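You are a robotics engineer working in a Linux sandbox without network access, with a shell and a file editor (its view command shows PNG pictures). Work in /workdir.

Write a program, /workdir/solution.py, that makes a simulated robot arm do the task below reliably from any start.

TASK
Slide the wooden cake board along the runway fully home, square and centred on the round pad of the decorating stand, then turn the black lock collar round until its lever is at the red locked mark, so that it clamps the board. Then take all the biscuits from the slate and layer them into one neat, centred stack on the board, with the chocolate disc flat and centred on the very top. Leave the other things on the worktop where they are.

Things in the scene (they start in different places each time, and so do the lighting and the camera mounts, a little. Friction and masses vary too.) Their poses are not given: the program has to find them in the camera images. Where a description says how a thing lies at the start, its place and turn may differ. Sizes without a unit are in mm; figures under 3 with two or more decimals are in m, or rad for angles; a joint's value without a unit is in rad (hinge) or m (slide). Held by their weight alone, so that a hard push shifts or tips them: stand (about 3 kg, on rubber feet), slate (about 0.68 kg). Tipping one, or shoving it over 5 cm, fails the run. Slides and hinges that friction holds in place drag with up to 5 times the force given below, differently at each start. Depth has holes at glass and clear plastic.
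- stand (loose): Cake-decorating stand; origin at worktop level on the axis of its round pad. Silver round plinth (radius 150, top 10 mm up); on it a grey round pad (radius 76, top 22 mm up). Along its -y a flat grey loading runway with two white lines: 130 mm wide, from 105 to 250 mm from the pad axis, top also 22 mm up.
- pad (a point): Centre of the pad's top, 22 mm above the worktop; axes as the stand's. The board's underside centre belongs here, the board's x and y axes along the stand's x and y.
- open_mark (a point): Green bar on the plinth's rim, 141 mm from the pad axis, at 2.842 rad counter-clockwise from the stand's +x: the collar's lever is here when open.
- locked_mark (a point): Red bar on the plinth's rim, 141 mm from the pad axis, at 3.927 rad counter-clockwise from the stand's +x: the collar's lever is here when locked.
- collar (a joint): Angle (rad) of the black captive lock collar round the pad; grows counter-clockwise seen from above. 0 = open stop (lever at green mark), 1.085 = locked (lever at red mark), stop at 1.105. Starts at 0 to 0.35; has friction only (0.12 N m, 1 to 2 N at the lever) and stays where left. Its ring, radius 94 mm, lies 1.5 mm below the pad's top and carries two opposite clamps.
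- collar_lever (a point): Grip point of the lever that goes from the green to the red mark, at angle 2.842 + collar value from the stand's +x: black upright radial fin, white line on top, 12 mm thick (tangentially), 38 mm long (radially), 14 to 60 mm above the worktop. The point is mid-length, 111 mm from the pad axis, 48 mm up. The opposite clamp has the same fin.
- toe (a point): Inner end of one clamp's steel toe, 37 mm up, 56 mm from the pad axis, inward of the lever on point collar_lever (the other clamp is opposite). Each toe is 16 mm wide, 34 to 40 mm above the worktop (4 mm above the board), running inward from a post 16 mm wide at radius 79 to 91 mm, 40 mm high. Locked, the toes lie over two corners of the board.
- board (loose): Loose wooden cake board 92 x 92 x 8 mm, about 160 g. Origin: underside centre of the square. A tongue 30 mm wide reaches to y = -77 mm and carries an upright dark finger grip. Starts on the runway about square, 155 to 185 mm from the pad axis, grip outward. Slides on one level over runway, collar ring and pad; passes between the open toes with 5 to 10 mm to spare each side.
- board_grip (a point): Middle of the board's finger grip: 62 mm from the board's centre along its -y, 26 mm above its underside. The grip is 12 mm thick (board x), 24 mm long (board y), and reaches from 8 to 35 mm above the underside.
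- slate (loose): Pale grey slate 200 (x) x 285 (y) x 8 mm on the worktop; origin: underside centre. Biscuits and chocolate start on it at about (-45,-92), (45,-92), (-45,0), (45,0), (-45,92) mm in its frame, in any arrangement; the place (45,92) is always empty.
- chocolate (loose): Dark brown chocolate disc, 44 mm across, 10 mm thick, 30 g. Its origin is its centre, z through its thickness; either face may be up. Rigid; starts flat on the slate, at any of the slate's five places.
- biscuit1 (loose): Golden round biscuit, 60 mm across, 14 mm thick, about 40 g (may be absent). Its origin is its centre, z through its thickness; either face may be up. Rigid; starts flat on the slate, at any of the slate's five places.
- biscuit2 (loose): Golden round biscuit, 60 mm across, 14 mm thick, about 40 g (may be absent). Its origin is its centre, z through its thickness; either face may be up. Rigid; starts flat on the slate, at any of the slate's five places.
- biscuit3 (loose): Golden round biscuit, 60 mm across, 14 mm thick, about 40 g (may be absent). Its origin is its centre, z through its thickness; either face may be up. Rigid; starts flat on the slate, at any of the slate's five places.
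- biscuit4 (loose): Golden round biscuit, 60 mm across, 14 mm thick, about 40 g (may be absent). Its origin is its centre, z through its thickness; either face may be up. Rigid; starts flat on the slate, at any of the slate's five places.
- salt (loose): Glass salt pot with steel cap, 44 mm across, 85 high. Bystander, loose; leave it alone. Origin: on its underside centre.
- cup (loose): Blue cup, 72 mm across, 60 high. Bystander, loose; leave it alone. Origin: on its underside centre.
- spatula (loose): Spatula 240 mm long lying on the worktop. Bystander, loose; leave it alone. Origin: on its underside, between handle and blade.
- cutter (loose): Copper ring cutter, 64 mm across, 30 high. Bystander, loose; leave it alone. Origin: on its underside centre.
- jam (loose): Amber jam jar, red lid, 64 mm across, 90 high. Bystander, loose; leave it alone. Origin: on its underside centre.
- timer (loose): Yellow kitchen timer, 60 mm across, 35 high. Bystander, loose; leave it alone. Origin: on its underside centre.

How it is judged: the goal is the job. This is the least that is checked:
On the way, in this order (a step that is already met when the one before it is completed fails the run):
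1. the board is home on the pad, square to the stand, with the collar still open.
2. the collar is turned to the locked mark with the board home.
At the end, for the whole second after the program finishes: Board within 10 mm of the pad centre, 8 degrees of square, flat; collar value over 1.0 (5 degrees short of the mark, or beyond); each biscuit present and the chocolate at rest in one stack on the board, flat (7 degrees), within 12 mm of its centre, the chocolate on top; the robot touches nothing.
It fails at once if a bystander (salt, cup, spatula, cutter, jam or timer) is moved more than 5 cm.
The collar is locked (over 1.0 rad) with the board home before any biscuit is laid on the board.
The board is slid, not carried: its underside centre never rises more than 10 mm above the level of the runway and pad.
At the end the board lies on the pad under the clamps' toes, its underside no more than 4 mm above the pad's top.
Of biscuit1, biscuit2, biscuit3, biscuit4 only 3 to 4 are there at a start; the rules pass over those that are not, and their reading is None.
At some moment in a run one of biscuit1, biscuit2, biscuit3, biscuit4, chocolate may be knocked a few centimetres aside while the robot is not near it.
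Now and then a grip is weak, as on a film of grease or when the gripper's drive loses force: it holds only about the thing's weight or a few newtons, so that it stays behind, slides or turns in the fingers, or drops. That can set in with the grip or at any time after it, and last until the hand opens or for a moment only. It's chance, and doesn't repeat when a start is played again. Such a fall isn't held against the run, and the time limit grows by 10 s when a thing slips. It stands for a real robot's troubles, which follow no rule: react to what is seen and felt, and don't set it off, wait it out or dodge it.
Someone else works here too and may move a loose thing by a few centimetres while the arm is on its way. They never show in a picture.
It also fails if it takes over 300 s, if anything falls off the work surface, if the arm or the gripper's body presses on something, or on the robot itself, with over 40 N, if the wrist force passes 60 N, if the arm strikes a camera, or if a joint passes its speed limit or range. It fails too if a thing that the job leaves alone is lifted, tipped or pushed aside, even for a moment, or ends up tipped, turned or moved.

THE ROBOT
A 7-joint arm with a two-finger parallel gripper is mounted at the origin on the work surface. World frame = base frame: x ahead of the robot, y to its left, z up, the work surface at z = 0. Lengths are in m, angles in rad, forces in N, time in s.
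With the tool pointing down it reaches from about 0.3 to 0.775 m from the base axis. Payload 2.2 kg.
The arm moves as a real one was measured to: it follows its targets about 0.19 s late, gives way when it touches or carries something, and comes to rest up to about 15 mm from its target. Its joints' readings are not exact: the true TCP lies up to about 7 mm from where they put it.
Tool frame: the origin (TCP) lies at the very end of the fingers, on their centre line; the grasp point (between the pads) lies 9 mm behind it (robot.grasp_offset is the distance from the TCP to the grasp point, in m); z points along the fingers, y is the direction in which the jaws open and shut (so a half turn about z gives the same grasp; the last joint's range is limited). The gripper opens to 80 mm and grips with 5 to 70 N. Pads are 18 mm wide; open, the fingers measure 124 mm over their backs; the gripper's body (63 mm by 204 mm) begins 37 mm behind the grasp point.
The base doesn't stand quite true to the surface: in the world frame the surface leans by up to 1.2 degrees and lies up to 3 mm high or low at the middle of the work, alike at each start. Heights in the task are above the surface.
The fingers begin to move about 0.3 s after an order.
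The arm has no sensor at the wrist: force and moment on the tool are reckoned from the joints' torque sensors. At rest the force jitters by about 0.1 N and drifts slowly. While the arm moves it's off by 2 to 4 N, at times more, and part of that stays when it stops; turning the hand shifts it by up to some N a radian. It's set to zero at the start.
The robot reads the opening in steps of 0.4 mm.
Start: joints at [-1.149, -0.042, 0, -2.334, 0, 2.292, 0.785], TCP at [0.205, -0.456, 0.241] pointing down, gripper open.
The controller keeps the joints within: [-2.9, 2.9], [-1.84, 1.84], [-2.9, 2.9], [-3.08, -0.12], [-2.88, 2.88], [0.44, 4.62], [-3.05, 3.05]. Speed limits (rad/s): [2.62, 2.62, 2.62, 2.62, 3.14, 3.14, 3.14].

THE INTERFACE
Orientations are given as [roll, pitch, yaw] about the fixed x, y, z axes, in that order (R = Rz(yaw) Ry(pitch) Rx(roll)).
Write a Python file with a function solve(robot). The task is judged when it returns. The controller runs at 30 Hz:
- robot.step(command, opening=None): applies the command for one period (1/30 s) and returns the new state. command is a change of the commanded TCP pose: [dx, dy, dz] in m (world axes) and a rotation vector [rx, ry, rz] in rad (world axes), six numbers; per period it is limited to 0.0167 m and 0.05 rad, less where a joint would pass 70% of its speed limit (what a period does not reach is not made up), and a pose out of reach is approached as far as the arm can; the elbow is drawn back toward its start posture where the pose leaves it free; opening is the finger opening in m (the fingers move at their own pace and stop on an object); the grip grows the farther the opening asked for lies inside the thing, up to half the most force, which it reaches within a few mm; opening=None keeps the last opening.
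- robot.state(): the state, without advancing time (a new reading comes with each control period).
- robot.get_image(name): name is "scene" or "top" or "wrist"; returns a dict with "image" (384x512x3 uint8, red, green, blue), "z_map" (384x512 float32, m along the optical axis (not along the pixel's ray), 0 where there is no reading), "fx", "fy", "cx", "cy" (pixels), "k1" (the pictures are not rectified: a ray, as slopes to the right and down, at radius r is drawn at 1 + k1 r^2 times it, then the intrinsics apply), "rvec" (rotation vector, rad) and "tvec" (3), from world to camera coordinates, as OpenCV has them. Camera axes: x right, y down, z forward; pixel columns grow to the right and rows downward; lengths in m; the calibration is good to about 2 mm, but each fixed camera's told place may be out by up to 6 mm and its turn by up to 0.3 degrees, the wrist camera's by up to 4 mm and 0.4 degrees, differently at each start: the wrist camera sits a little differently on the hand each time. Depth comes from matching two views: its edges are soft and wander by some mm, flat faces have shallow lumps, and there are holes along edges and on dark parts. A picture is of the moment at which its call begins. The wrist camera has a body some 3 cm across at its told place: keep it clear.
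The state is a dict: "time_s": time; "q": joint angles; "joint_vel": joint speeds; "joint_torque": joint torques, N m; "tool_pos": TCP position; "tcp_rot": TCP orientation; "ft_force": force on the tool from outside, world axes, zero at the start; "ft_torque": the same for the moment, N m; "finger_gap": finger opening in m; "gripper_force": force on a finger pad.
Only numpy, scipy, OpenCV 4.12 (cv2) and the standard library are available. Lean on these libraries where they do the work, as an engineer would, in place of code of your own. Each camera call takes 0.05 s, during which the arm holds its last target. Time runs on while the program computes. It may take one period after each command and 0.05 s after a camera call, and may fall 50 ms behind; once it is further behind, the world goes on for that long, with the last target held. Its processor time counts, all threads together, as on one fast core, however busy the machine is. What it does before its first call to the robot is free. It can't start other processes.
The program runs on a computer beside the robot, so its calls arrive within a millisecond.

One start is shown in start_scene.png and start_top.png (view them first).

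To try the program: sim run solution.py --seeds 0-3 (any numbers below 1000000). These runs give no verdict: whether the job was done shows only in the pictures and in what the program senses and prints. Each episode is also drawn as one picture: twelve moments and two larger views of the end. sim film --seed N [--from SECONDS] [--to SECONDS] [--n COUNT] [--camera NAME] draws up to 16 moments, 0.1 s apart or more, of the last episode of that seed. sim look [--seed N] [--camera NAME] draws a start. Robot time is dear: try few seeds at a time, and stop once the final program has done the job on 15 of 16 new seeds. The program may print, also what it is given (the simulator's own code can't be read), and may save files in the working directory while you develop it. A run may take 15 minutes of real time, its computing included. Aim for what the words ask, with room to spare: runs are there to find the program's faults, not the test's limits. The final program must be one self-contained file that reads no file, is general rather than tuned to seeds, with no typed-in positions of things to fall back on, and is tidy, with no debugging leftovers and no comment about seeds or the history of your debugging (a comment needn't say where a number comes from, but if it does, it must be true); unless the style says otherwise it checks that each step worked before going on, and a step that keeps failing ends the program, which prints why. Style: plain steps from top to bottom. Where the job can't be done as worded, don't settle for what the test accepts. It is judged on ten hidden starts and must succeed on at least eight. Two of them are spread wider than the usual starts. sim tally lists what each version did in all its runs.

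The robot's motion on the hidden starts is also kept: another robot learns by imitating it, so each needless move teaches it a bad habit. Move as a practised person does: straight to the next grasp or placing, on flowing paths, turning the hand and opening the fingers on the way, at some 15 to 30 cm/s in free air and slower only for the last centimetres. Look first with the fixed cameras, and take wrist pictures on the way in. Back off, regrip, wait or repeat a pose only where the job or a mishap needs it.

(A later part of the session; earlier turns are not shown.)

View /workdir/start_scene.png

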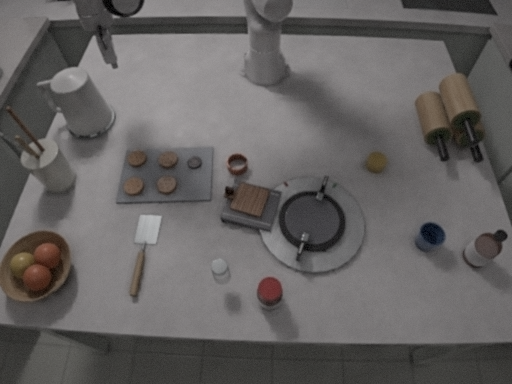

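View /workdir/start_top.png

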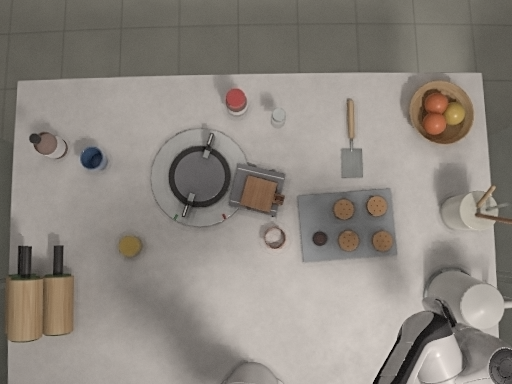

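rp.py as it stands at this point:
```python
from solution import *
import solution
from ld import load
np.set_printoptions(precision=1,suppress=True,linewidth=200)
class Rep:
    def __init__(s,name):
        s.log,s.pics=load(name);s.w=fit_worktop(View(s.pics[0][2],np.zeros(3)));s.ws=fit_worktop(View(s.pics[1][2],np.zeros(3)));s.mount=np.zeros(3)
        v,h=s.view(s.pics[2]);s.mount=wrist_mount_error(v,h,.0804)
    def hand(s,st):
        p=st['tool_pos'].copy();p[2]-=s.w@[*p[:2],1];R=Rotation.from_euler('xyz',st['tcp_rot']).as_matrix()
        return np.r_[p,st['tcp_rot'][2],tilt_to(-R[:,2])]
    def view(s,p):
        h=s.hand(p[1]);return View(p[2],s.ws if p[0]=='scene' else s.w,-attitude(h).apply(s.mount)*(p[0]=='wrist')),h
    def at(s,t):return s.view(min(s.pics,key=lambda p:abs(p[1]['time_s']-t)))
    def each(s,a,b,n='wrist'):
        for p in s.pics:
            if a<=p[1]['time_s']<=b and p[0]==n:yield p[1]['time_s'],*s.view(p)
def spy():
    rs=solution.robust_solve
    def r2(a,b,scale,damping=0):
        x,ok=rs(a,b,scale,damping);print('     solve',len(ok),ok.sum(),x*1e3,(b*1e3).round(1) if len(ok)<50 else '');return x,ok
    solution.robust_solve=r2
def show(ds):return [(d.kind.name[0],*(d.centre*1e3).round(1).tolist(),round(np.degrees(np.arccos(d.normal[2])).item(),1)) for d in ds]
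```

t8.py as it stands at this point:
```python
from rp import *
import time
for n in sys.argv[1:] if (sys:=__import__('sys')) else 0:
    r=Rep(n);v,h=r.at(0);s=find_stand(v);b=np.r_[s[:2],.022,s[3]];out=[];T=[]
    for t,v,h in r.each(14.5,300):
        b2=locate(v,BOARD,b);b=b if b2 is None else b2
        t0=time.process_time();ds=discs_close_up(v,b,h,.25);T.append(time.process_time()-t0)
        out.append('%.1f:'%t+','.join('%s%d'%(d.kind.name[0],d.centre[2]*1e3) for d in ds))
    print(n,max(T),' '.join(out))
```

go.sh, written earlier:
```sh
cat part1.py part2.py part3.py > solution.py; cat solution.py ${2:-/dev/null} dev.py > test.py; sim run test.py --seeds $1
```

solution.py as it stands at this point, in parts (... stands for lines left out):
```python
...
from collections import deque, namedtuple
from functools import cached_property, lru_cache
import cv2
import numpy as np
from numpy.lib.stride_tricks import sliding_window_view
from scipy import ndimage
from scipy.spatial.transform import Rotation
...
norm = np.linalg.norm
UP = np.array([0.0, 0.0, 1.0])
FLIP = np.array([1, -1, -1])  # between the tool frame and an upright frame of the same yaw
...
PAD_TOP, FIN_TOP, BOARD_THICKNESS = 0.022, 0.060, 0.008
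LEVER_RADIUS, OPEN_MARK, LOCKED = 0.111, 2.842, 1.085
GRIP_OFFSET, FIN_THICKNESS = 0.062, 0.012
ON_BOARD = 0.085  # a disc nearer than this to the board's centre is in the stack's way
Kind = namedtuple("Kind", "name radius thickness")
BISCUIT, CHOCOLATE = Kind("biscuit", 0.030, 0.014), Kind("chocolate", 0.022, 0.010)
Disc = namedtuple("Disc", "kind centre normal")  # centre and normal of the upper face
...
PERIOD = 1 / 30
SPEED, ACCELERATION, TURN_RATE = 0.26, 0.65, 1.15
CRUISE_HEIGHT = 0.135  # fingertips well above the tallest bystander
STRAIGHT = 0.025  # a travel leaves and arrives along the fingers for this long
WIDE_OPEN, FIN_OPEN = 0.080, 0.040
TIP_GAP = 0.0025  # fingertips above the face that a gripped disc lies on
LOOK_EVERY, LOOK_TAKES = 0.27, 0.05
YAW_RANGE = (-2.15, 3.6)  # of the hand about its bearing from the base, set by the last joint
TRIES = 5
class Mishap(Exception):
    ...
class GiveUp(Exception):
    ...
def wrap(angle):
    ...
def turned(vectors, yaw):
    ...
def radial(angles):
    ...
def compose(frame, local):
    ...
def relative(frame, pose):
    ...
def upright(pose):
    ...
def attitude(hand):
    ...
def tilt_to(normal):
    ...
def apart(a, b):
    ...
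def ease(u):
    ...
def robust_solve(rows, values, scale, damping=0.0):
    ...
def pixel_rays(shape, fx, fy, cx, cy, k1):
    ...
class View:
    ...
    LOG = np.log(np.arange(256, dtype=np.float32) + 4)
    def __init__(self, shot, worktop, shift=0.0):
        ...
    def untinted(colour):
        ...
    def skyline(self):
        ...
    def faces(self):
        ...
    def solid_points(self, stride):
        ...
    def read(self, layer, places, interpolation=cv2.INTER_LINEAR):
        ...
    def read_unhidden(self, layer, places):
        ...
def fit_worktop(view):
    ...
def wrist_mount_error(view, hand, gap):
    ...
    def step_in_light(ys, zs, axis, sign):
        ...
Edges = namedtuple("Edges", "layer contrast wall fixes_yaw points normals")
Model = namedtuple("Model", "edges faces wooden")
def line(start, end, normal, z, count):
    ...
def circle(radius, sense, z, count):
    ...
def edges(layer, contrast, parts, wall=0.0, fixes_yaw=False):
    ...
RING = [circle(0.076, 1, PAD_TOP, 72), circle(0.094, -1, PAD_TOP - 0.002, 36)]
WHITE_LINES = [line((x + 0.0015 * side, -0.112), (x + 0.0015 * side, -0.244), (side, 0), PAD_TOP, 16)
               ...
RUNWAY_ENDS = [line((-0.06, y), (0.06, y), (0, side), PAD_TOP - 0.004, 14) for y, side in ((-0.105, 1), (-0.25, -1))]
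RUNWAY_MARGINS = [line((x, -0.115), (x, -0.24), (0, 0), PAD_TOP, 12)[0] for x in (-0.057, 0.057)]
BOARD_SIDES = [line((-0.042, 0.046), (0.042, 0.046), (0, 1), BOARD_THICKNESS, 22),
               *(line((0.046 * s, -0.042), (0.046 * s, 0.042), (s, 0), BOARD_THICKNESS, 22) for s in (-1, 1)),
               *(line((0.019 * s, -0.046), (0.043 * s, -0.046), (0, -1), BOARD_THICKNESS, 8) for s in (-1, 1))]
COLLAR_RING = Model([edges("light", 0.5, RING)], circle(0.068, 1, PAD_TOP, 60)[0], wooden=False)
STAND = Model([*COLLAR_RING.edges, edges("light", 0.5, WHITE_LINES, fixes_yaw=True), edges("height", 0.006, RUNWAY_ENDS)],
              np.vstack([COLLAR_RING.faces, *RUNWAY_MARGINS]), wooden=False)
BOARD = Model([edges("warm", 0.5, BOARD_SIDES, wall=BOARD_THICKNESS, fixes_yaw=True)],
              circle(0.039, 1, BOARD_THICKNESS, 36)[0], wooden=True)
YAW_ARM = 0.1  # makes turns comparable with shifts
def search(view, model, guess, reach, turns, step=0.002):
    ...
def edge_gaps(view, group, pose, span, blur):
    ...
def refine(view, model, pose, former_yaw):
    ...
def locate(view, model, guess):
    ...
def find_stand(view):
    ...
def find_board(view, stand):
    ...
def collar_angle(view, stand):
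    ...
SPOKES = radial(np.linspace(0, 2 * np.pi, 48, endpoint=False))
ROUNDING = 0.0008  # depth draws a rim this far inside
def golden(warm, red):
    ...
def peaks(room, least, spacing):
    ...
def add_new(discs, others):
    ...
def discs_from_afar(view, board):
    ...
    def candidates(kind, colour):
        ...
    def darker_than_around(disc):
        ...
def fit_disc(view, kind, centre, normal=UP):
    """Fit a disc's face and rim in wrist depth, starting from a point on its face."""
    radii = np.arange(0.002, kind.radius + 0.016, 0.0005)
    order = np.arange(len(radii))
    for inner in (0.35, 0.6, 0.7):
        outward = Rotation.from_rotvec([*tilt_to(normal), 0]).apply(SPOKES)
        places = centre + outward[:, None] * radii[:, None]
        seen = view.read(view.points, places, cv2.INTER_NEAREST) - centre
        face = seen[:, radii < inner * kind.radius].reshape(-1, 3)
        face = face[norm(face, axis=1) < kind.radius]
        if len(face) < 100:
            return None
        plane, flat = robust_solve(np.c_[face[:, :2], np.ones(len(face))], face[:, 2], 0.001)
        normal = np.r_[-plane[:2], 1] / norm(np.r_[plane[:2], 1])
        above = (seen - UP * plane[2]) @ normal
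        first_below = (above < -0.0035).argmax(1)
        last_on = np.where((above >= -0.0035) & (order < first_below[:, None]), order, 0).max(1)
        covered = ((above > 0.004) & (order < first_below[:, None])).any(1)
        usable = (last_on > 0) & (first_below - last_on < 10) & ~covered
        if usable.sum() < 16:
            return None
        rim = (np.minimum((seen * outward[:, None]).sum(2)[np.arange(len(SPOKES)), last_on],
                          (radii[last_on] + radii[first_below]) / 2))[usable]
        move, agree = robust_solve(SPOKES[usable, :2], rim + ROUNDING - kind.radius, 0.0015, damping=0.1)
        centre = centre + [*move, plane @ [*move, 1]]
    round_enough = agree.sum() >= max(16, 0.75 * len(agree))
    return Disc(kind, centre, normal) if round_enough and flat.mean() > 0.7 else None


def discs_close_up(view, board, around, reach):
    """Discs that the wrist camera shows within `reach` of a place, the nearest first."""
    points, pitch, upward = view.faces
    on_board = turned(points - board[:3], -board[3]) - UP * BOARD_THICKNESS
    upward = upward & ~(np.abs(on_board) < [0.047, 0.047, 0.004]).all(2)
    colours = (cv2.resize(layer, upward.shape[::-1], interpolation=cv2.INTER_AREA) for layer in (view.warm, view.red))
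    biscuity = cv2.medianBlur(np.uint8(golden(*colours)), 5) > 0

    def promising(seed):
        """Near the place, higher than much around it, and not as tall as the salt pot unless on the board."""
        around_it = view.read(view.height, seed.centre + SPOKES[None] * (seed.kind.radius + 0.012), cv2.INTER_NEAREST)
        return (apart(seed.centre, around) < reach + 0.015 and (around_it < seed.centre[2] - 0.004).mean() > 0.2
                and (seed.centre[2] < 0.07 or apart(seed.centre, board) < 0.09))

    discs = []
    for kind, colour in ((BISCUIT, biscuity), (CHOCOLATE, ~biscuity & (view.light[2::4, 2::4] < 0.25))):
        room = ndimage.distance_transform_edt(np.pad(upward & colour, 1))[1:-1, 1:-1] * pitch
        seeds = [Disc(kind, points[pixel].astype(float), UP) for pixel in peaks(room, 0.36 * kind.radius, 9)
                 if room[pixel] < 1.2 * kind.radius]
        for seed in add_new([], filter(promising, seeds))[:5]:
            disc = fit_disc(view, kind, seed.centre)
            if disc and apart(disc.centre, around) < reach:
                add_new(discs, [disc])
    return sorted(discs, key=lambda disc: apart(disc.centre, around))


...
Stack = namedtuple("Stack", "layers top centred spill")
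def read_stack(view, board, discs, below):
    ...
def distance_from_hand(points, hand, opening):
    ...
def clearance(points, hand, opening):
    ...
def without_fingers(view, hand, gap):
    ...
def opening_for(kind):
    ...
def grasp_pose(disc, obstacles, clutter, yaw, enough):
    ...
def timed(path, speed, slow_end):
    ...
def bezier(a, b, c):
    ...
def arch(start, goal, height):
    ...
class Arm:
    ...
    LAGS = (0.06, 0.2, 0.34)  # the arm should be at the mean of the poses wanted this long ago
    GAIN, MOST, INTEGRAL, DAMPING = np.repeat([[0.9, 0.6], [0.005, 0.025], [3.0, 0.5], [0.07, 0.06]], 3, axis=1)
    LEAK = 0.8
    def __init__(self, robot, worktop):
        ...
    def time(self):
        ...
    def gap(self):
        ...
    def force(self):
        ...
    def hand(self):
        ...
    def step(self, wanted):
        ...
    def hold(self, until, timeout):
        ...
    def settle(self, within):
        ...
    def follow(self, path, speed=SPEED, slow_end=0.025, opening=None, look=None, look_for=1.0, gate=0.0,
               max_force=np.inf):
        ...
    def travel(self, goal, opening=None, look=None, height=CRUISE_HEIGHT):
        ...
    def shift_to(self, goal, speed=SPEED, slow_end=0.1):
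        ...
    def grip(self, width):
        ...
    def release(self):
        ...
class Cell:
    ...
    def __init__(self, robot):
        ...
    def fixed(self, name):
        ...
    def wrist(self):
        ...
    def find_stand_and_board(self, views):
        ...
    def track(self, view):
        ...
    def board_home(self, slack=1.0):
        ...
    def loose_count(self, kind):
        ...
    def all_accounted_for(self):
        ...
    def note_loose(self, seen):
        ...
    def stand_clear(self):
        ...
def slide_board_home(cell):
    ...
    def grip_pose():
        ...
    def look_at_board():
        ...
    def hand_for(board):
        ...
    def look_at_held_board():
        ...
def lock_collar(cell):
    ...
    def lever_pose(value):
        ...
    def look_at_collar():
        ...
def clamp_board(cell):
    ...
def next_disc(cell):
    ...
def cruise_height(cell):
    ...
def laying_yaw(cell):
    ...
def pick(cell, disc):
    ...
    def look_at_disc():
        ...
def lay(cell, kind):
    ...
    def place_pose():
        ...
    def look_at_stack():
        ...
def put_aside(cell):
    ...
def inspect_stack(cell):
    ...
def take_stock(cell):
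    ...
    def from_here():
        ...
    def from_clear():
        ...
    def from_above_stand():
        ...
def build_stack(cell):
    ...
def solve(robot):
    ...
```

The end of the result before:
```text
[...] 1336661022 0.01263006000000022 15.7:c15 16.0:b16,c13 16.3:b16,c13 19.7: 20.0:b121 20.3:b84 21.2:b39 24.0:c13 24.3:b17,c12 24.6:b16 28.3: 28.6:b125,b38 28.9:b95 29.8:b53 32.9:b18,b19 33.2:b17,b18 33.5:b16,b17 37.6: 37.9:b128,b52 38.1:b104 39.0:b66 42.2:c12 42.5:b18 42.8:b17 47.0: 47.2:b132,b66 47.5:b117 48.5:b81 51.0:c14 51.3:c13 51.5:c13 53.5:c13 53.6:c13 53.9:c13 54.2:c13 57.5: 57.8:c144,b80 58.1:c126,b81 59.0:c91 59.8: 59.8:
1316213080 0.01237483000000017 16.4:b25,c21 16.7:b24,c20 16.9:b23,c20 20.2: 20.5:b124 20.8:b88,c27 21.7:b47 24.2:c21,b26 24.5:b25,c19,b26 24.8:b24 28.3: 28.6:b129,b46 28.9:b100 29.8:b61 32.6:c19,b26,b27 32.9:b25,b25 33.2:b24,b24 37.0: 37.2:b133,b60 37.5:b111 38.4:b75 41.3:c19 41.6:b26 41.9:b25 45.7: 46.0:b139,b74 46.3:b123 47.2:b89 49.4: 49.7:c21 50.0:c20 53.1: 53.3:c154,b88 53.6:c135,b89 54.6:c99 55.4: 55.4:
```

```bash
cd /workdir; cat > t9.py <<'E'
from rp import *
o=[];spy()
for n,t in (('1314593192',19.8),('1314593192',50.8),('1316213080',55.4)):
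    r=Rep(n);v,h=r.at(t);b=np.r_[h[:2],.023,0];b=locate(v,BOARD,np.r_[h[:2],.023,find_stand(r.at(0)[0])[3]]);print('-----',n,t,b*1e3)
    print(show(discs_close_up(v,b,h,.25)))
    g=lambda a:cv2.resize(np.uint8(a)*255,(512,384),interpolation=0)
    o.append(np.vstack([v.shot['image'][...,1],g(v.faces[2]),g(golden(v.warm,v.red))]))
cv2.imwrite('pics/w.png',np.hstack(o))
E
python3 t9.py | grep -A22 -e ----- | cut -c1-220
```

View /workdir/pics/w.png

```text
----- 1314593192 19.8 [570.6 275.1  22.8 106.3]
     solve 810 805 [15.5  3.7  1. ] 
     solve 28 28 [-5.6 -6.3] [-6.5 -6.7 -7.5 -7.7 -7.7 -8.5 -8.4 -7.9 -8.2 -8.  -7.3 -7.1 -6.4 -6.2 -5.8 -5.6 -4.  -3.8 -1.4  3.5  5.   3.6  1.7 -1.2 -2.3 -3.4 -4.3 -5. ]
     solve 1455 1449 [10.6 -3.7  0.1] 
     solve 24 24 [ 0.3 -0. ] [ 0.4  0.4  0.3  0.3  0.2  0.8 -0.   0.3  0.3 -0.3  0.6  0.  -0.3 -0.7 -0.6 -1.3  1.  -0.4 -1.7 -1.2 -0.5  0.3 -0.   0.2]
     solve 1667 1661 [ 7.7 -5.5  0. ] 
     solve 24 24 [-0.1 -0. ] [-0.1 -0.5 -0.1 -0.3 -0.4  0.3 -0.2  0.3  0.4  0.2 -0.1 -0.1 -0.3 -0.8 -0.7 -1.3  0.   0.3 -0.5 -1.1 -1.2 -0.2 -0.  -0.1]
     solve 571 570 [12.9 17.5 -0.3] 
     solve 20 10 [10.6  1.3] [11.5 10.7 10.5 11.9 13.2 13.4  8.6  4.8  2.   1.   0.1 -0.3 -1.4 -1.2  0.6  1.5  3.9  8.1 10.1 12.6]
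     solve 1100 1097 [21.1  4.4 -0. ] 
     solve 22 16 [0.6 1. ] [ 0.3  0.2 -0.1 -0.1  1.6  3.1  4.2  7.6  5.2  2.9  1.   0.1 -0.7 -1.1  0.3  0.8  1.2  3.3  6.3 10.5  2.6  1. ]
     solve 1292 1286 [15.6 -0.6  0. ] 
     solve 22 17 [-0.1 -0. ] [-0.8 -0.5 -1.1 -1.1  0.3  2.   2.9  6.8  4.9  1.3  0.2 -2.2 -1.  -1.8 -1.4 -0.9  0.6  1.9  4.8  7.8  2.   0.5]
     solve 575 571 [-74.9 152.3   0. ] 
     solve 26 9 [0.8 1.2] [ 6.9  9.9 15.  16.1 -2.4 -1.4  0.8 -1.5 -2.7 12.6  8.5  5.6  1.8 -0.5 -1.4 -0.9 -1.9 -3.4 -3.4 -2.9 -2.9 -2.4 -2.4 -1.4  1.   4.6]
     solve 1101 1079 [-39.3  99.9  -0.1] 
     solve 19 10 [-2.4 -1.9] [ 8.4 11.4 16.1 13.6  9.6  5.1  3.1  3.1  1.5  0.5 -0.9 -1.  -0.5 -0.9 -0.9 -0.5  1.5  3.6  5.6]
     solve 1292 1270 [-30.6  81.3   0.1] 
     solve 19 11 [-1.4  0.4] [ 8.  11.7 13.6  9.6  6.6  3.6  0.5 -0.5  0.  -0.9 -1.9 -2.4 -1.9 -1.9 -1.4 -0.9  0.5  3.1  5.4]
[('b', 567.4, 267.7, 90.9, 0.5), ('c', 625.3, 156.0, 25.0, 0.9)]
     solve 6268 5056 [-6.8 13.9  8.7] 
     solve 5115 4063 [-3.  13.4 -4.6] 
     solve 154 143 [-1.3  0.2  0.9] 
--
----- 1314593192 50.8 [571.9 273.6  22.7  95.5]
     solve 574 562 [ 21.  -20.4   0.1] 
     solve 575 553 [ -9.6 -35.3   0.4] 
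     solve 571 554 [ -7.  -19.1  -0.8] 
     solve 18 10 [-0.9  3. ] [13.8 10.4  7.5  4.9  4.6  3.1  1.5  1.3  1.   1.5  2.6  3.1  3.6  4.6  7.  10.1 13.1 10.6]
     solve 1100 1050 [ 20.3 -91.3  -0.3] 
     solve 19 10 [-0.4  0.6] [13.8 10.8  7.3  5.   2.9  1.5 -0.  -0.5 -1.4 -0.9 -0.9 -0.5  0.   1.5  2.6  3.6  7.5 10.1 15.1]
     solve 1290 1229 [ 20.3 -87.1  -0. ] 
     solve 19 9 [-0.9  1.1] [14.1 10.1  6.7  4.8  2.6  1.5  0.  -0.5 -2.6 -1.7 -0.9 -0.9 -0.3  2.   2.6  3.1  7.5  9.9 14.6]
     solve 572 547 [ 12.6 -26.8   0.3] 
     solve 18 10 [3.6 0.8] [ 2.3  2.3  3.1  3.9  4.3  5.2  8.1 11.5 15.5 11.9 14.1 -4.9  8.5  6.1  4.1  3.6  3.1  2.8]
     solve 1100 1053 [-80.4 -19.7  -0.5] 
     solve 19 10 [0.5 0.2] [-0.5  0.  -0.7  0.5  1.   2.   3.4  6.8 10.9 14.4 15.6 10.1  7.   5.1  3.1  1.   0.5  0.  -0.5]
     solve 1291 1219 [-74.  -24.7  -0.1] 
     solve 20 11 [ 0.2 -0.2] [-0.5 -0.5  0.  -0.2  1.   1.8  3.   6.4  9.1 13.8  9.9 15.1 10.6  7.5  5.1  1.3  0.7  0.5 -0.8 -0.9]
     solve 574 566 [ 24.1 -17.9   0.9] 
[]
     solve 6384 5077 [-5.5 13.6  4.7] 
     solve 5418 4422 [-6.3 13.6  5.4] 
     solve 158 137 [0.2 1.3 0.1] 
     solve 157 143 [-0.  -0.1 -0. ] 
     solve 158 149 [0.  0.  0.1] 
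     solve 52 50 [-1.1  0.5 -1.2] 
--
----- 1316213080 55.4 [612.2 211.4  26.2 -18.7]
     solve 574 547 [  9.  -43.7  -0.3] 
     solve 575 561 [-49.6   7.   -0.6] 
     solve 572 553 [-45.8  40.2   0.9] 
     solve 25 11 [1.7 2.7] [ 1.1  1.5  1.9  2.6  4.   7.5  9.9 12.8  3.3 11.6 10.1 15.6 15.2 15.3  1.2  4.6 14.6  9.6  6.1  5.6  4.1  2.1  0.8  0.9  0.8]
     solve 1082 1009 [-73.2   2.7  -0.3] 
     solve 18 8 [ 0.4 -0.4] [ 0.   0.  -0.1  0.5  2.7  5.7  7.9  9.6 14.4 13.6  9.3  6.6  4.6  2.8  0.5  0.5  0.   0.5]
     solve 1264 1179 [-60.5  -1.4  -0.1] 
     solve 18 9 [-0.   0.2] [-0.6 -0.5 -0.5  0.5  2.1  5.1  7.4  9.7 13.1 13.1  8.8  6.1  4.1  2.3  0.   0.  -0.7 -0.8]
     solve 572 564 [ 61.8 -32.7   0.6] 
     solve 572 560 [   1.9 -126.9    0.7] 
     solve 20 8 [-0.1  1.6] [13.9  9.2  5.7  3.2  2.   1.  -1.3 -0.9 -0.9 -0.9 -0.9 -0.5  0.5  2.   3.1  4.8  8.  10.1 13.6 -3.6]
     solve 1099 1063 [ -18.  -111.9   -0.1] 
     solve 22 11 [-4.6 -0.5] [12.1  6.6  4.9  2.6  0.6 -0.5 -1.9 -2.9 -2.4 -2.2 -1.9 -1.9 -0.5  1.   2.   2.9  6.1  9.6 12.6  5.2 14.5  8.4]
     solve 1286 1236 [ -1.1 -89.8  -0.1] 
     solve 18 10 [-1.   0.7] [10.9  8.4  5.9  3.6  1.   0.2 -0.5  0.  -0.9 -0.5 -0.5  1.   1.   2.3  4.6  6.6  8.  13.1]
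[]
```

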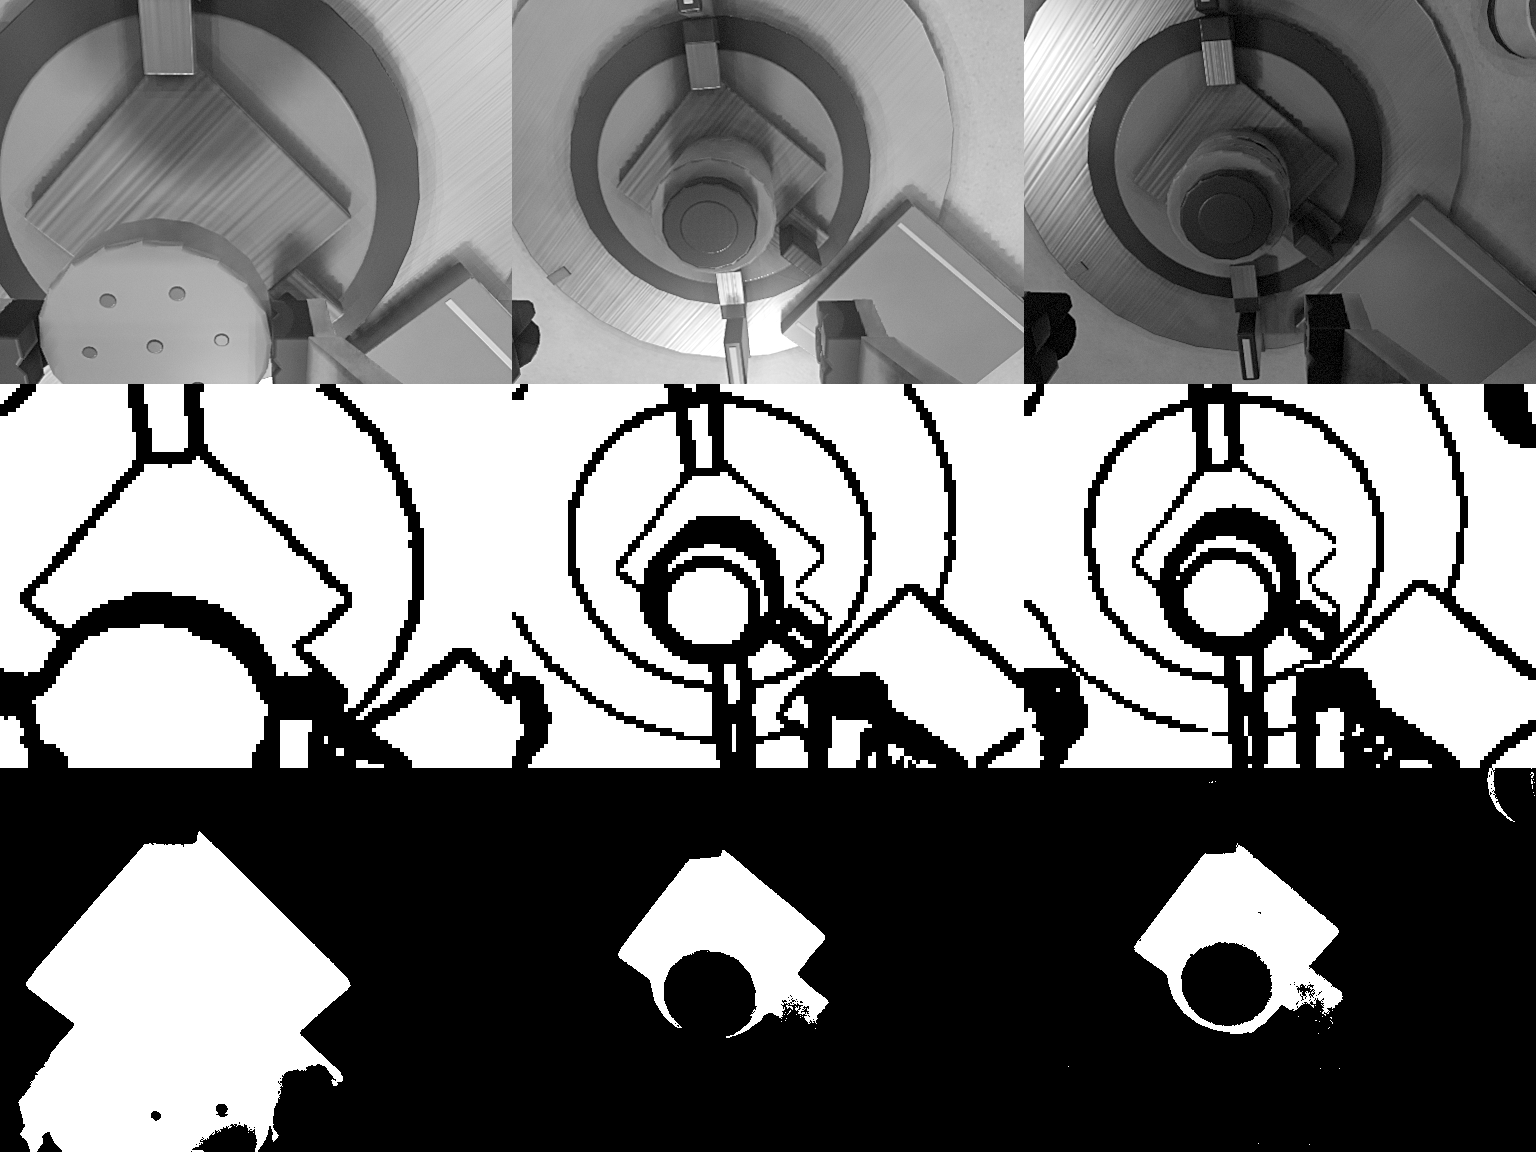

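```bash
cd /workdir; python3 - <<'E'
def rep(a,b):
    global s
    assert a in s,a
    s=s.replace(a,b)
s=open('part1.py').read()
rep("    round_enough = agree.sum() >= max(16, 0.75 * len(agree))","""    runs_on = ~usable & (np.abs(above[:, radii > kind.radius + 0.004][:, :4]) < 0.0025).any(1)
    round_enough = agree.sum() >= max(16, 0.75 * (usable.sum() + runs_on.sum()))""")
a=s.index("    def promising");b=s.index("    return sorted(discs, key=lambda disc: apart(disc.centre, around))")
s=s[:a]+'''    # The salt pot's cap is as wide as the chocolate, but nothing stacked that high lies away from the board.
    wanted = ((norm(points[..., :2] - around[:2], axis=2) < reach + 0.015)
              & ((points[..., 2] < 0.07) | (norm(on_board[..., :2], axis=2) < ON_BOARD)))

    def raised(seed):
        beside = view.read(view.height, seed.centre + SPOKES[None] * (seed.kind.radius + 0.012), cv2.INTER_NEAREST)
        return (beside < seed.centre[2] - 0.004).sum()

    discs = []
    for kind, colour in ((BISCUIT, biscuity), (CHOCOLATE, ~biscuity & (view.light[2::4, 2::4] < 0.25))):
        room = ndimage.distance_transform_edt(np.pad(upward & colour, 1))[1:-1, 1:-1] * pitch
        seeds = add_new([], [Disc(kind, points[pixel].astype(float), UP) for pixel in peaks(room, 0.36 * kind.radius, 9)
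                             if wanted[pixel] and room[pixel] < 1.2 * kind.radius])
        for seed in sorted(seeds, key=raised, reverse=True)[:5]:
            disc = fit_disc(view, kind, seed.centre)
            if disc and apart(disc.centre, around) < reach:
                add_new(discs, [disc])
'''+s[b:]
open('part1.py','w').write(s)
E
cat part1.py part2.py part3.py > solution.py; OPENBLAS_NUM_THREADS=1 python3 t8.py 1314593192 1325005536 1336661022 1316213080
cat verbose.py - > drop.py <<'E'
_TMAX=170
_C=None;_ci=Cell.__init__
def _init(self,robot):
    global _C,_plan;_ci(self,robot);_C=self
    k=int(abs(self.stand[0])*1e4)%4
    _plan=[[.25,None,.075,None,.04],[.15,None,.055,None,None,.1],[None,.1,None,.03,None,.065],[.06,None,.125,None,.045,None,.2]][k]
Cell.__init__=_init
_cur=None;_until=-1;_lay=lay
def lay(cell,kind):
    global _cur
    _cur=_plan.pop(0) if _plan else None
    try:_lay(cell,kind)
    finally:_cur=None
def _hook(s,c,op):
    global _cur,_until
    t=s.r.state()['time_s']
    if _C is None:return c,op
    a=_C.arm
    if _cur and a.width and apart(a.wanted,_C.board)<_cur+.02:
        _until=t+.25;_cur=None
    if t<_until:op=.08
    if a.width and a.width>.02 and a.gap>a.width+.002:
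        print('  %.1f DROP at %.0f'%(t,apart(a.hand,_C.board)*1e3));a.width=None;raise Mishap('forced drop')
    return c,op
_ts=take_stock
def take_stock(cell):
    _ts(cell);print('  %.1f stock'%cell.arm.time,cell.stacked,cell.topped,[(d.kind.name[0],*(turned(d.centre-cell.board[:3],-cell.board[3])*1e3).round().tolist(),round(np.degrees(np.arccos(d.normal[2])).item())) for d in cell.loose])
E
bash go.sh 4-7 drop.py
```

```text
1314593192 0.01369417999999989 15.9:b23 16.2:b22,c20 16.5:b22,c19 19.2: 19.5:b128 19.8:b90 20.7:b45 22.7:c20 23.0:b22,c18,b24 23.3:b21 26.2: 26.5:b132,b44 26.8:b102 27.7:b59 30.0:b23 30.3:b22,b23 30.6:b21,b22 33.9: 34.2:b134,b58 34.5:b109 35.4:b73 37.8:c18,b24 38.1:b23 38.4:b22 41.8: 42.0:b139,b72 42.3:b121 43.2:b87 45.1:c20 45.4:c19 45.7:c19 48.5: 48.8:c155,b86 49.1:c136,b87 50.0:c97 50.8:c97 50.9:c97
1325005536 0.018327409999999933 15.6:b20 15.8:b20 16.1:b20 19.1: 19.4:b126 19.7:b87 20.6:b44 23.0:b21 23.3:b20,c17 23.6:b20,c17 26.8: 27.1:b129,b44 27.4:b99 28.3:b58 31.0:c17,b21 31.3:b20,c17 31.6:b20,c16 35.2: 35.5:b132,b57 35.7:b109 36.7:b72 39.2: 39.5:c17 39.8:c17 43.2: 43.5:c134,b57 49.6:b58,b29 50.2:b58,b29 50.5:b31,b59 50.8:b31,b60 52.8:b59 53.1:b144,b59 53.4:b122 54.3:b72 56.4:c16 56.7:c16 57.0:c16 60.0: 60.2:c136,b72 60.5:c116,b72 61.5:c82 62.2:c82 62.3:c82
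1336661022 0.015723869999999973 15.7:c15 16.0:b16,c13 16.3:b16,c13 19.7: 20.0:b121 20.3:b84 21.2:b39 24.0:c13 24.3:b17,c12 24.6:b16 28.3: 28.6:b125,b38 28.9:b95 29.8:b53 32.9:b18,b19 33.2:b17,b18 33.5:b16,b17 37.6: 37.9:b128,b52 38.1:b104 39.0:b66 42.2:c12 42.5:b18 42.8:b17 47.0: 47.2:b132,b66 47.5:b117 48.5:b81 51.0:c14 51.3:c13 51.5:c13 53.5:c13 53.6:c13 53.9:c13 54.2:c13 57.5: 57.8:c144,b80 58.1:c126,b81 59.0:c91 59.8:c91 59.8:c91
1316213080 0.015901840000000167 16.4:b25,c21 16.7:b24,c20 16.9:b23,c20 20.2: 20.5:b124 20.8:b88 21.7:b47 24.2:c21,b26 24.5:b25,c19,b26 24.8:b24 28.3: 28.6:b129,b46 28.9:b100 29.8:b61 32.6:c19,b26,b27 32.9:b25,b25 33.2:b24,b24 37.0: 37.2:b133,b60 37.5:b111 38.4:b75 41.3:c19 41.6:b26 41.9:b25 45.7: 46.0:b139,b74 46.3:b123 47.2:b89 49.4: 49.7:c21 50.0:c20 53.1: 53.3:c154,b88 53.6:c135,b89 54.6:c99 55.4:c99 55.4:c100
seed 4: ran (124.34 s, 0.24 s of it while the program computed)
  peaks (forces smoothed over 0.04 s; joint_speed as a share of its limit): {'wrist_N': 10.27, 'joint_speed': 0.46}
  printed:
      13.1 board [ 0.2 -1.4 21.8 13.6] collar 1.083
      19.7 L 1 b [ 0.  -0.9 21.9] True False
      25.6 DROP at 71
    25.6 s: stacking: forced drop
      26.2 stock 1 False [('b', -35.0, -68.0, 30.0, 43), ('b', -127.0, -503.0, -10.0, 0), ('b', -32.0, -586.0, -8.0, 0), ('c', -122.0, -596.0, -15.0, 0)]
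      26.2 board [ 0.9 -1.1 21.9 19.4] collar 1.083
    30.4 s: stacking: the board is no longer home
      36.6 stock 1 False [('b', -184.0, -486.0, -11.0, 0), ('b', -88.0, -460.0, -17.0, 0), ('b', -98.0, -580.0, -10.0, 0), ('c', -189.0, -579.0, -16.0, 0)]
    41.6 s: clamping the board: the board does not come home
      42.7 board [ 2.1 -2.3 21.1 -8.1] collar 1.086
      48.3 DROP at 13
    48.3 s: stacking: forced drop
      49.1 stock 1 False [('b', -7.0, -5.0, 36.0, 1), ('b', -113.0, -505.0, -9.0, 0), ('b', -15.0, -587.0, -11.0, 0), ('c', -106.0, -597.0, -14.0, 0)]
      49.1 board [ 1.9 -1.7 22.2 -5.7] collar 1.086
      53.6 L 2 b [-1.1 -2.3 36.1] True False
      60.1 DROP at 35
    60.1 s: stacking: forced drop
      60.7 stock 2 False [('b', -12.0, -25.0, 50.0, 1), ('b', -16.0, -586.0, -10.0, 0), ('c', -106.0, -601.0, -16.0, 0)]
      60.7 board [ 2.  -1.5 22.7 -4.7] collar 1.086
    63.7 s: stacking: the stack has been upset
      70.2 stock 2 False [('b', -113.0, -409.0, -13.0, 0), ('b', -16.0, -586.0, -10.0, 0), ('c', -107.0, -598.0, -15.0, 0)]
      70.2 board [ 1.5 -1.8 21.4 -8.1] collar 1.086
    75.6 s: stacking: the stack has been upset
      82.0 stock 2 False [('b', -17.0, -586.0, -12.0, 0), ('b', -116.0, -413.0, -14.0, 0), ('c', -106.0, -601.0, -16.0, 0)]
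      82.0 board [ 1.4 -1.9 22.  -6.9] collar 1.086
    87.4 s: stacking: the stack has been upset
      93.9 stock 2 False [('b', -17.0, -586.0, -11.0, 0), ('b', -116.0, -413.0, -14.0, 0), ('c', -107.0, -600.0, -12.0, 0)]
      93.9 board [ 1.4 -2.  21.9 -7. ] collar 1.086
    99.3 s: stacking: the stack has been upset
      105.7 stock 2 False [('b', -16.0, -586.0, -11.0, 0), ('b', -115.0, -413.0, -14.0, 0), ('c', -106.0, -601.0, -15.0, 0)]
      105.7 board [ 1.6 -2.  21.1 -8.3] collar 1.086
    111.1 s: stacking: the stack has been upset
      117.6 stock 2 False [('b', -115.0, -411.0, -13.0, 0), ('b', -15.0, -586.0, -9.0, 0), ('c', -105.0, -601.0, -14.0, 0)]
      117.6 board [  1.7  -1.8  21.8 -10.2] collar 1.086
    122.9 s: stacking: the stack has been upset
    Stopped: the stack could not be built: the stack has been upset.
    data/run_1572122492.pkl t=122.9
seed 5: ran (68.38 s, 0.29 s of it while the program computed)
  peaks (forces smoothed over 0.04 s; joint_speed as a share of its limit): {'wrist_N': 10.95, 'joint_speed': 0.44}; upsets: ['chocolate knocked at 61.9 s']
  printed:
      12.6 board [-0.2 -0.5 22.  12.6] collar 1.083
      17.1 DROP at 126
    17.1 s: stacking: forced drop
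      18.6 stock 0 False [('b', -10.0, -107.0, 15.0, 1), ('b', 33.0, -505.0, -3.0, 0), ('b', 29.0, -404.0, -3.0, 0), ('b', -59.0, -416.0, -2.0, 0), ('c', -56.0, -519.0, -8.0, 0)]
      18.6 board [ 0.5 -0.2 21.4  4.2] collar 1.083
      23.8 L 1 b [-0.8 -3.  22.1] True False
      29.5 DROP at 25
    29.5 s: stacking: forced drop
      30.3 stock 1 False [('b', -11.0, -10.0, 35.0, 1), ('b', 33.0, -506.0, -6.0, 0), ('b', -58.0, -417.0, -4.0, 0), ('c', -57.0, -522.0, -7.0, 0)]
      30.3 board [-0.1 -0.2 22.4  8.3] collar 1.083
      35.3 L 2 b [-1.1 -3.8 36. ] True False
    41.0 s: stacking: the stack has been upset
      46.8 L 2 b [-1.8 -4.5 36. ] True False
      46.9 stock 2 False [('b', 33.0, -506.0, -5.0, 0), ('b', -21.0, -328.0, -6.0, 0), ('c', -57.0, -519.0, -6.0, 0)]
      46.9 board [ 0.6 -0.1 22.   5.4] collar 1.083
      51.5 DROP at 74
    51.5 s: stacking: forced drop
      52.1 stock 1 False [('b', -0.0, -5.0, 36.0, 1), ('b', 31.0, -506.0, -2.0, 0), ('c', -59.0, -518.0, -6.0, 0)]
      52.1 board [ 0.1 -0.5 22.  10.8] collar 1.083
    53.8 s: stacking: the hand is stopped short
      54.8 stock 1 False [('b', -1.0, -5.0, 36.0, 1), ('b', 31.0, -506.0, -5.0, 0), ('b', -46.0, -81.0, 21.0, 0), ('c', -59.0, -519.0, -7.0, 0)]
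      54.8 board [ 0.6 -0.1 22.4  9.1] collar 1.083
    56.5 s: stacking: the hand is stopped short
      57.4 stock 1 False [('b', -0.0, -5.0, 36.0, 1), ('b', 34.0, -506.0, -3.0, 0), ('b', -43.0, -82.0, 21.0, 0), ('c', -56.0, -520.0, -9.0, 0)]
      57.4 board [ 0.6 -0.1 21.9  4.1] collar 1.083
    59.1 s: stacking: the hand is stopped short
      60.0 stock 1 False [('b', -1.0, -5.0, 36.0, 2), ('b', 32.0, -506.0, -4.0, 0), ('b', -40.0, -81.0, 22.0, 0), ('c', -55.0, -518.0, -5.0, 0)]
      60.0 board [ 0.5 -0.1 21.5  8.2] collar 1.083
    61.7 s: stacking: the hand is stopped short
      62.6 stock 1 False [('b', -1.0, -5.0, 36.0, 1), ('b', 32.0, -506.0, -3.0, 0), ('b', -36.0, -83.0, 23.0, 0), ('c', -35.0, -554.0, -7.0, 0)]
      62.6 board [ 0.4 -0.2 22.1  8.3] collar 1.083
    64.3 s: stacking: the hand is stopped short
      65.2 stock 1 False [('b', -1.0, -5.0, 36.0, 1), ('b', 34.0, -506.0, -5.0, 0), ('b', -37.0, -83.0, 25.0, 0), ('c', -34.0, -554.0, -7.0, 0)]
      65.2 board [ 0.4 -0.2 22.1  6.2] collar 1.083
    66.9 s: stacking: the hand is stopped short
    Stopped: the stack could not be built: the hand is stopped short.
    data/run_1518295445.pkl t=66.9
seed 6: ran (88.67 s, 0.22 s of it while the program computed)
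  peaks (forces smoothed over 0.04 s; joint_speed as a share of its limit): {'wrist_N': 10.74, 'joint_speed': 0.6}; upsets: ['biscuit2 knocked at 25.9 s']
  printed:
      12.9 board [ 0.  -1.6 21.9  7.5] collar 1.083
      17.8 DROP at 112
    17.8 s: stacking: forced drop
      19.3 stock 0 False [('b', -22.0, -100.0, 19.0, 8), ('b', -66.0, -524.0, -8.0, 0), ('b', -139.0, -454.0, -8.0, 0), ('c', -163.0, -545.0, -10.0, 0)]
      19.3 board [ 0.8 -1.  21.9  6.5] collar 1.083
      24.5 L 1 b [-1.2 -2.7 22.3] True False
      30.7 DROP at 30
    30.7 s: stacking: forced drop
      31.5 stock 0 False [('b', 0.0, 65.0, 17.0, 12), ('b', 3.0, -12.0, 21.0, 1), ('b', -74.0, -524.0, -7.0, 0), ('c', -168.0, -547.0, -9.0, 0)]
      31.5 board [ 1.3  0.6 22.6 19.8] collar 1.083
    34.6 s: stacking: the stack has been upset
      41.0 stock 0 False [('b', 1.0, 65.0, 18.0, 12), ('b', -75.0, -523.0, -6.0, 0), ('b', -89.0, -383.0, -6.0, 0), ('c', -168.0, -543.0, -7.0, 0)]
      41.0 board [ 1.1 -1.  21.5 22.7] collar 1.083
      46.2 L 1 b [-1.7 -3.4 21.9] True False
      51.7 DROP at 73
    51.7 s: stacking: forced drop
      52.4 stock 1 False [('b', -43.0, -95.0, 14.0, 1), ('b', -82.0, -522.0, -6.0, 0), ('c', -179.0, -540.0, -8.0, 0)]
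      52.4 board [ 1.7 -0.5 22.  35.9] collar 1.083
      58.0 L 2 b [-1.5 -5.1 36.2] False False
    58.0 s: stacking: the biscuit does not lie as it should
      58.9 stock 1 False [('b', -1.0, -6.0, 36.0, 1), ('b', -83.0, -523.0, -9.0, 0), ('c', -179.0, -540.0, -8.0, 0)]
      58.9 board [ 1.5 -0.2 22.  35.2] collar 1.083
      63.9 L 2 b [-2.5 -5.  35.8] False False
    63.9 s: stacking: the biscuit does not lie as it should
      64.8 stock 1 False [('b', -2.0, -6.0, 36.0, 1), ('b', -83.0, -523.0, -8.0, 0), ('c', -177.0, -540.0, -7.0, 0)]
      64.8 board [ 1.5 -0.  21.6 35.4] collar 1.083
      69.7 L 2 b [-2.3 -4.9 36.2] False False
    69.7 s: stacking: the biscuit does not lie as it should
      70.6 stock 1 False [('b', -2.0, -6.0, 36.0, 1), ('b', -83.0, -523.0, -7.0, 0), ('c', -177.0, -541.0, -9.0, 0)]
      70.6 board [ 1.6  0.  22.  36.3] collar 1.083
      75.5 L 2 b [-2.4 -4.7 36.2] False False
    75.5 s: stacking: the biscuit does not lie as it should
      76.4 stock 1 False [('b', -2.0, -6.0, 36.0, 1), ('b', -83.0, -522.0, -8.0, 0), ('c', -177.0, -540.0, -8.0, 0)]
      76.4 board [ 1.6 -0.1 21.9 36. ] collar 1.083
      81.4 L 2 b [-2.4 -4.6 36.3] False False
    81.4 s: stacking: the biscuit does not lie as it should
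      82.3 stock 1 False [('b', -2.0, -6.0, 36.0, 1), ('b', -84.0, -522.0, -6.0, 0), ('c', -181.0, -543.0, -9.0, 0)]
      82.3 board [ 1.6 -0.2 21.8 38.2] collar 1.083
      87.2 L 2 b [-2.4 -4.5 36. ] False False
    87.2 s: stacking: the biscuit does not lie as it should
    Stopped: the stack could not be built: the biscuit does not lie as it should.
    data/run_1548054190.pkl t=87.2
seed 7: ran (99.19 s, 0.17 s of it while the program computed)
  peaks (forces smoothed over 0.04 s; joint_speed as a share of its limit): {'wrist_N': 9.93, 'joint_speed': 0.47}; upsets: ['biscuit3 knocked at 36.8 s']
  printed:
      13.4 board [ 0.8 -2.1 22.1 15.4] collar 1.077
      18.6 DROP at 37
    18.6 s: stacking: forced drop
      19.4 stock 0 False [('b', -9.0, -5.0, 21.0, 1), ('b', 58.0, -418.0, -4.0, 0), ('b', 97.0, -510.0, -3.0, 0), ('b', -16.0, -489.0, -5.0, 0), ('c', 29.0, -555.0, -6.0, 0)]
      19.4 board [-0.2 -1.5 22.5  5.5] collar 1.077
      24.1 L 1 b [-0.4 -2.  22.4] True False
      29.7 DROP at 92
    29.7 s: stacking: forced drop
      31.1 L 1 b [-0.3 -3.1 22. ] True False
      31.2 stock 1 False [('b', 100.0, -129.0, 1.0, 14), ('b', 97.0, -511.0, -3.0, 0), ('b', -16.0, -489.0, -5.0, 0), ('c', 33.0, -556.0, -8.0, 0)]
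      31.2 board [-0.5 -1.2 21.8  4.5] collar 1.077
    35.9 s: stacking: the stack has been upset
      42.0 L 1 b [-20.8  -8.7  21.6] False True
      42.1 stock 0 False [('b', -21.0, -7.0, 22.0, 1), ('b', -14.0, -489.0, -4.0, 0), ('b', 99.0, -510.0, -1.0, 0), ('b', -32.0, -392.0, -5.0, 0), ('c', 31.0, -555.0, -6.0, 0)]
      42.1 board [-0.5 -1.1 21.9  0.9] collar 1.077
      44.8 DROP at 21
    44.8 s: stacking: forced drop
      45.5 stock 0 False [('b', -16.0, -8.0, 22.0, 1), ('b', 97.0, -511.0, -2.0, 0), ('b', -18.0, -489.0, -5.0, 0), ('b', -33.0, -396.0, -2.0, 0), ('c', 30.0, -556.0, -6.0, 0)]
      45.5 board [-0.5 -1.1 22.1  1.7] collar 1.077
    48.3 s: stacking: it slipped out of the fingers
      49.0 stock 0 False [('b', -11.0, -11.0, 22.0, 1), ('b', -17.0, -490.0, -5.0, 0), ('b', 95.0, -511.0, -2.0, 0), ('b', -34.0, -396.0, -4.0, 0), ('c', 28.0, -556.0, -8.0, 0)]
      49.0 board [-0.1 -1.2 22.4  4.7] collar 1.077
      51.6 DROP at 15
    51.6 s: stacking: forced drop
      52.4 stock 0 False [('b', -7.0, -12.0, 22.0, 1), ('b', -18.0, -489.0, -3.0, 0), ('b', 96.0, -511.0, -3.0, 0), ('b', -34.0, -396.0, -3.0, 0), ('c', 28.0, -556.0, -8.0, 0)]
      52.4 board [ 0.1 -1.3 22.5  5.5] collar 1.077
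      57.6 L 1 b [ 0.4 -3.9 22.3] True False
    63.1 s: stacking: the stack has been upset
      69.7 L 1 b [ 0.6 -4.7 22. ] True False
      69.7 stock 1 False [('b', -30.0, -392.0, -4.0, 0), ('b', 97.0, -510.0, -3.0, 0), ('b', -16.0, -485.0, -4.0, 0), ('c', 29.0, -554.0, -4.0, 0)]
      69.7 board [-0.2 -1.2 22.3  4.3] collar 1.077
    74.8 s: stacking: the stack has been upset
      80.8 stock 1 False [('b', 60.0, -421.0, -3.0, 0), ('b', -15.0, -489.0, -5.0, 0), ('b', 99.0, -511.0, -5.0, 0), ('c', 31.0, -555.0, -7.0, 0)]
      80.8 board [-0.1 -1.2 22.3  1.3] collar 1.077
    86.1 s: stacking: the stack has been upset
      92.7 L 1 b [ 0.6 -4.9 22.1] True False
      92.7 stock 1 False [('b', -30.0, -392.0, -1.0, 0), ('b', 97.0, -511.0, -2.0, 0), ('b', -16.0, -489.0, -5.0, 0), ('c', 29.0, -555.0, -6.0, 0)]
      92.7 board [-0.3 -1.2 21.8  5. ] collar 1.077
    97.8 s: stacking: the stack has been upset
    Stopped: the stack could not be built: the stack has been upset.
    data/run_1555013711.pkl t=97.8
seed 4 drawn, picture: /workdir/pics/film_66_4.png
seed 5 drawn, picture: /workdir/pics/film_66_5.png
seed 6 drawn, picture: /workdir/pics/film_66_6.png
seed 7 drawn, picture: /workdir/pics/film_66_7.png
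4 run
```

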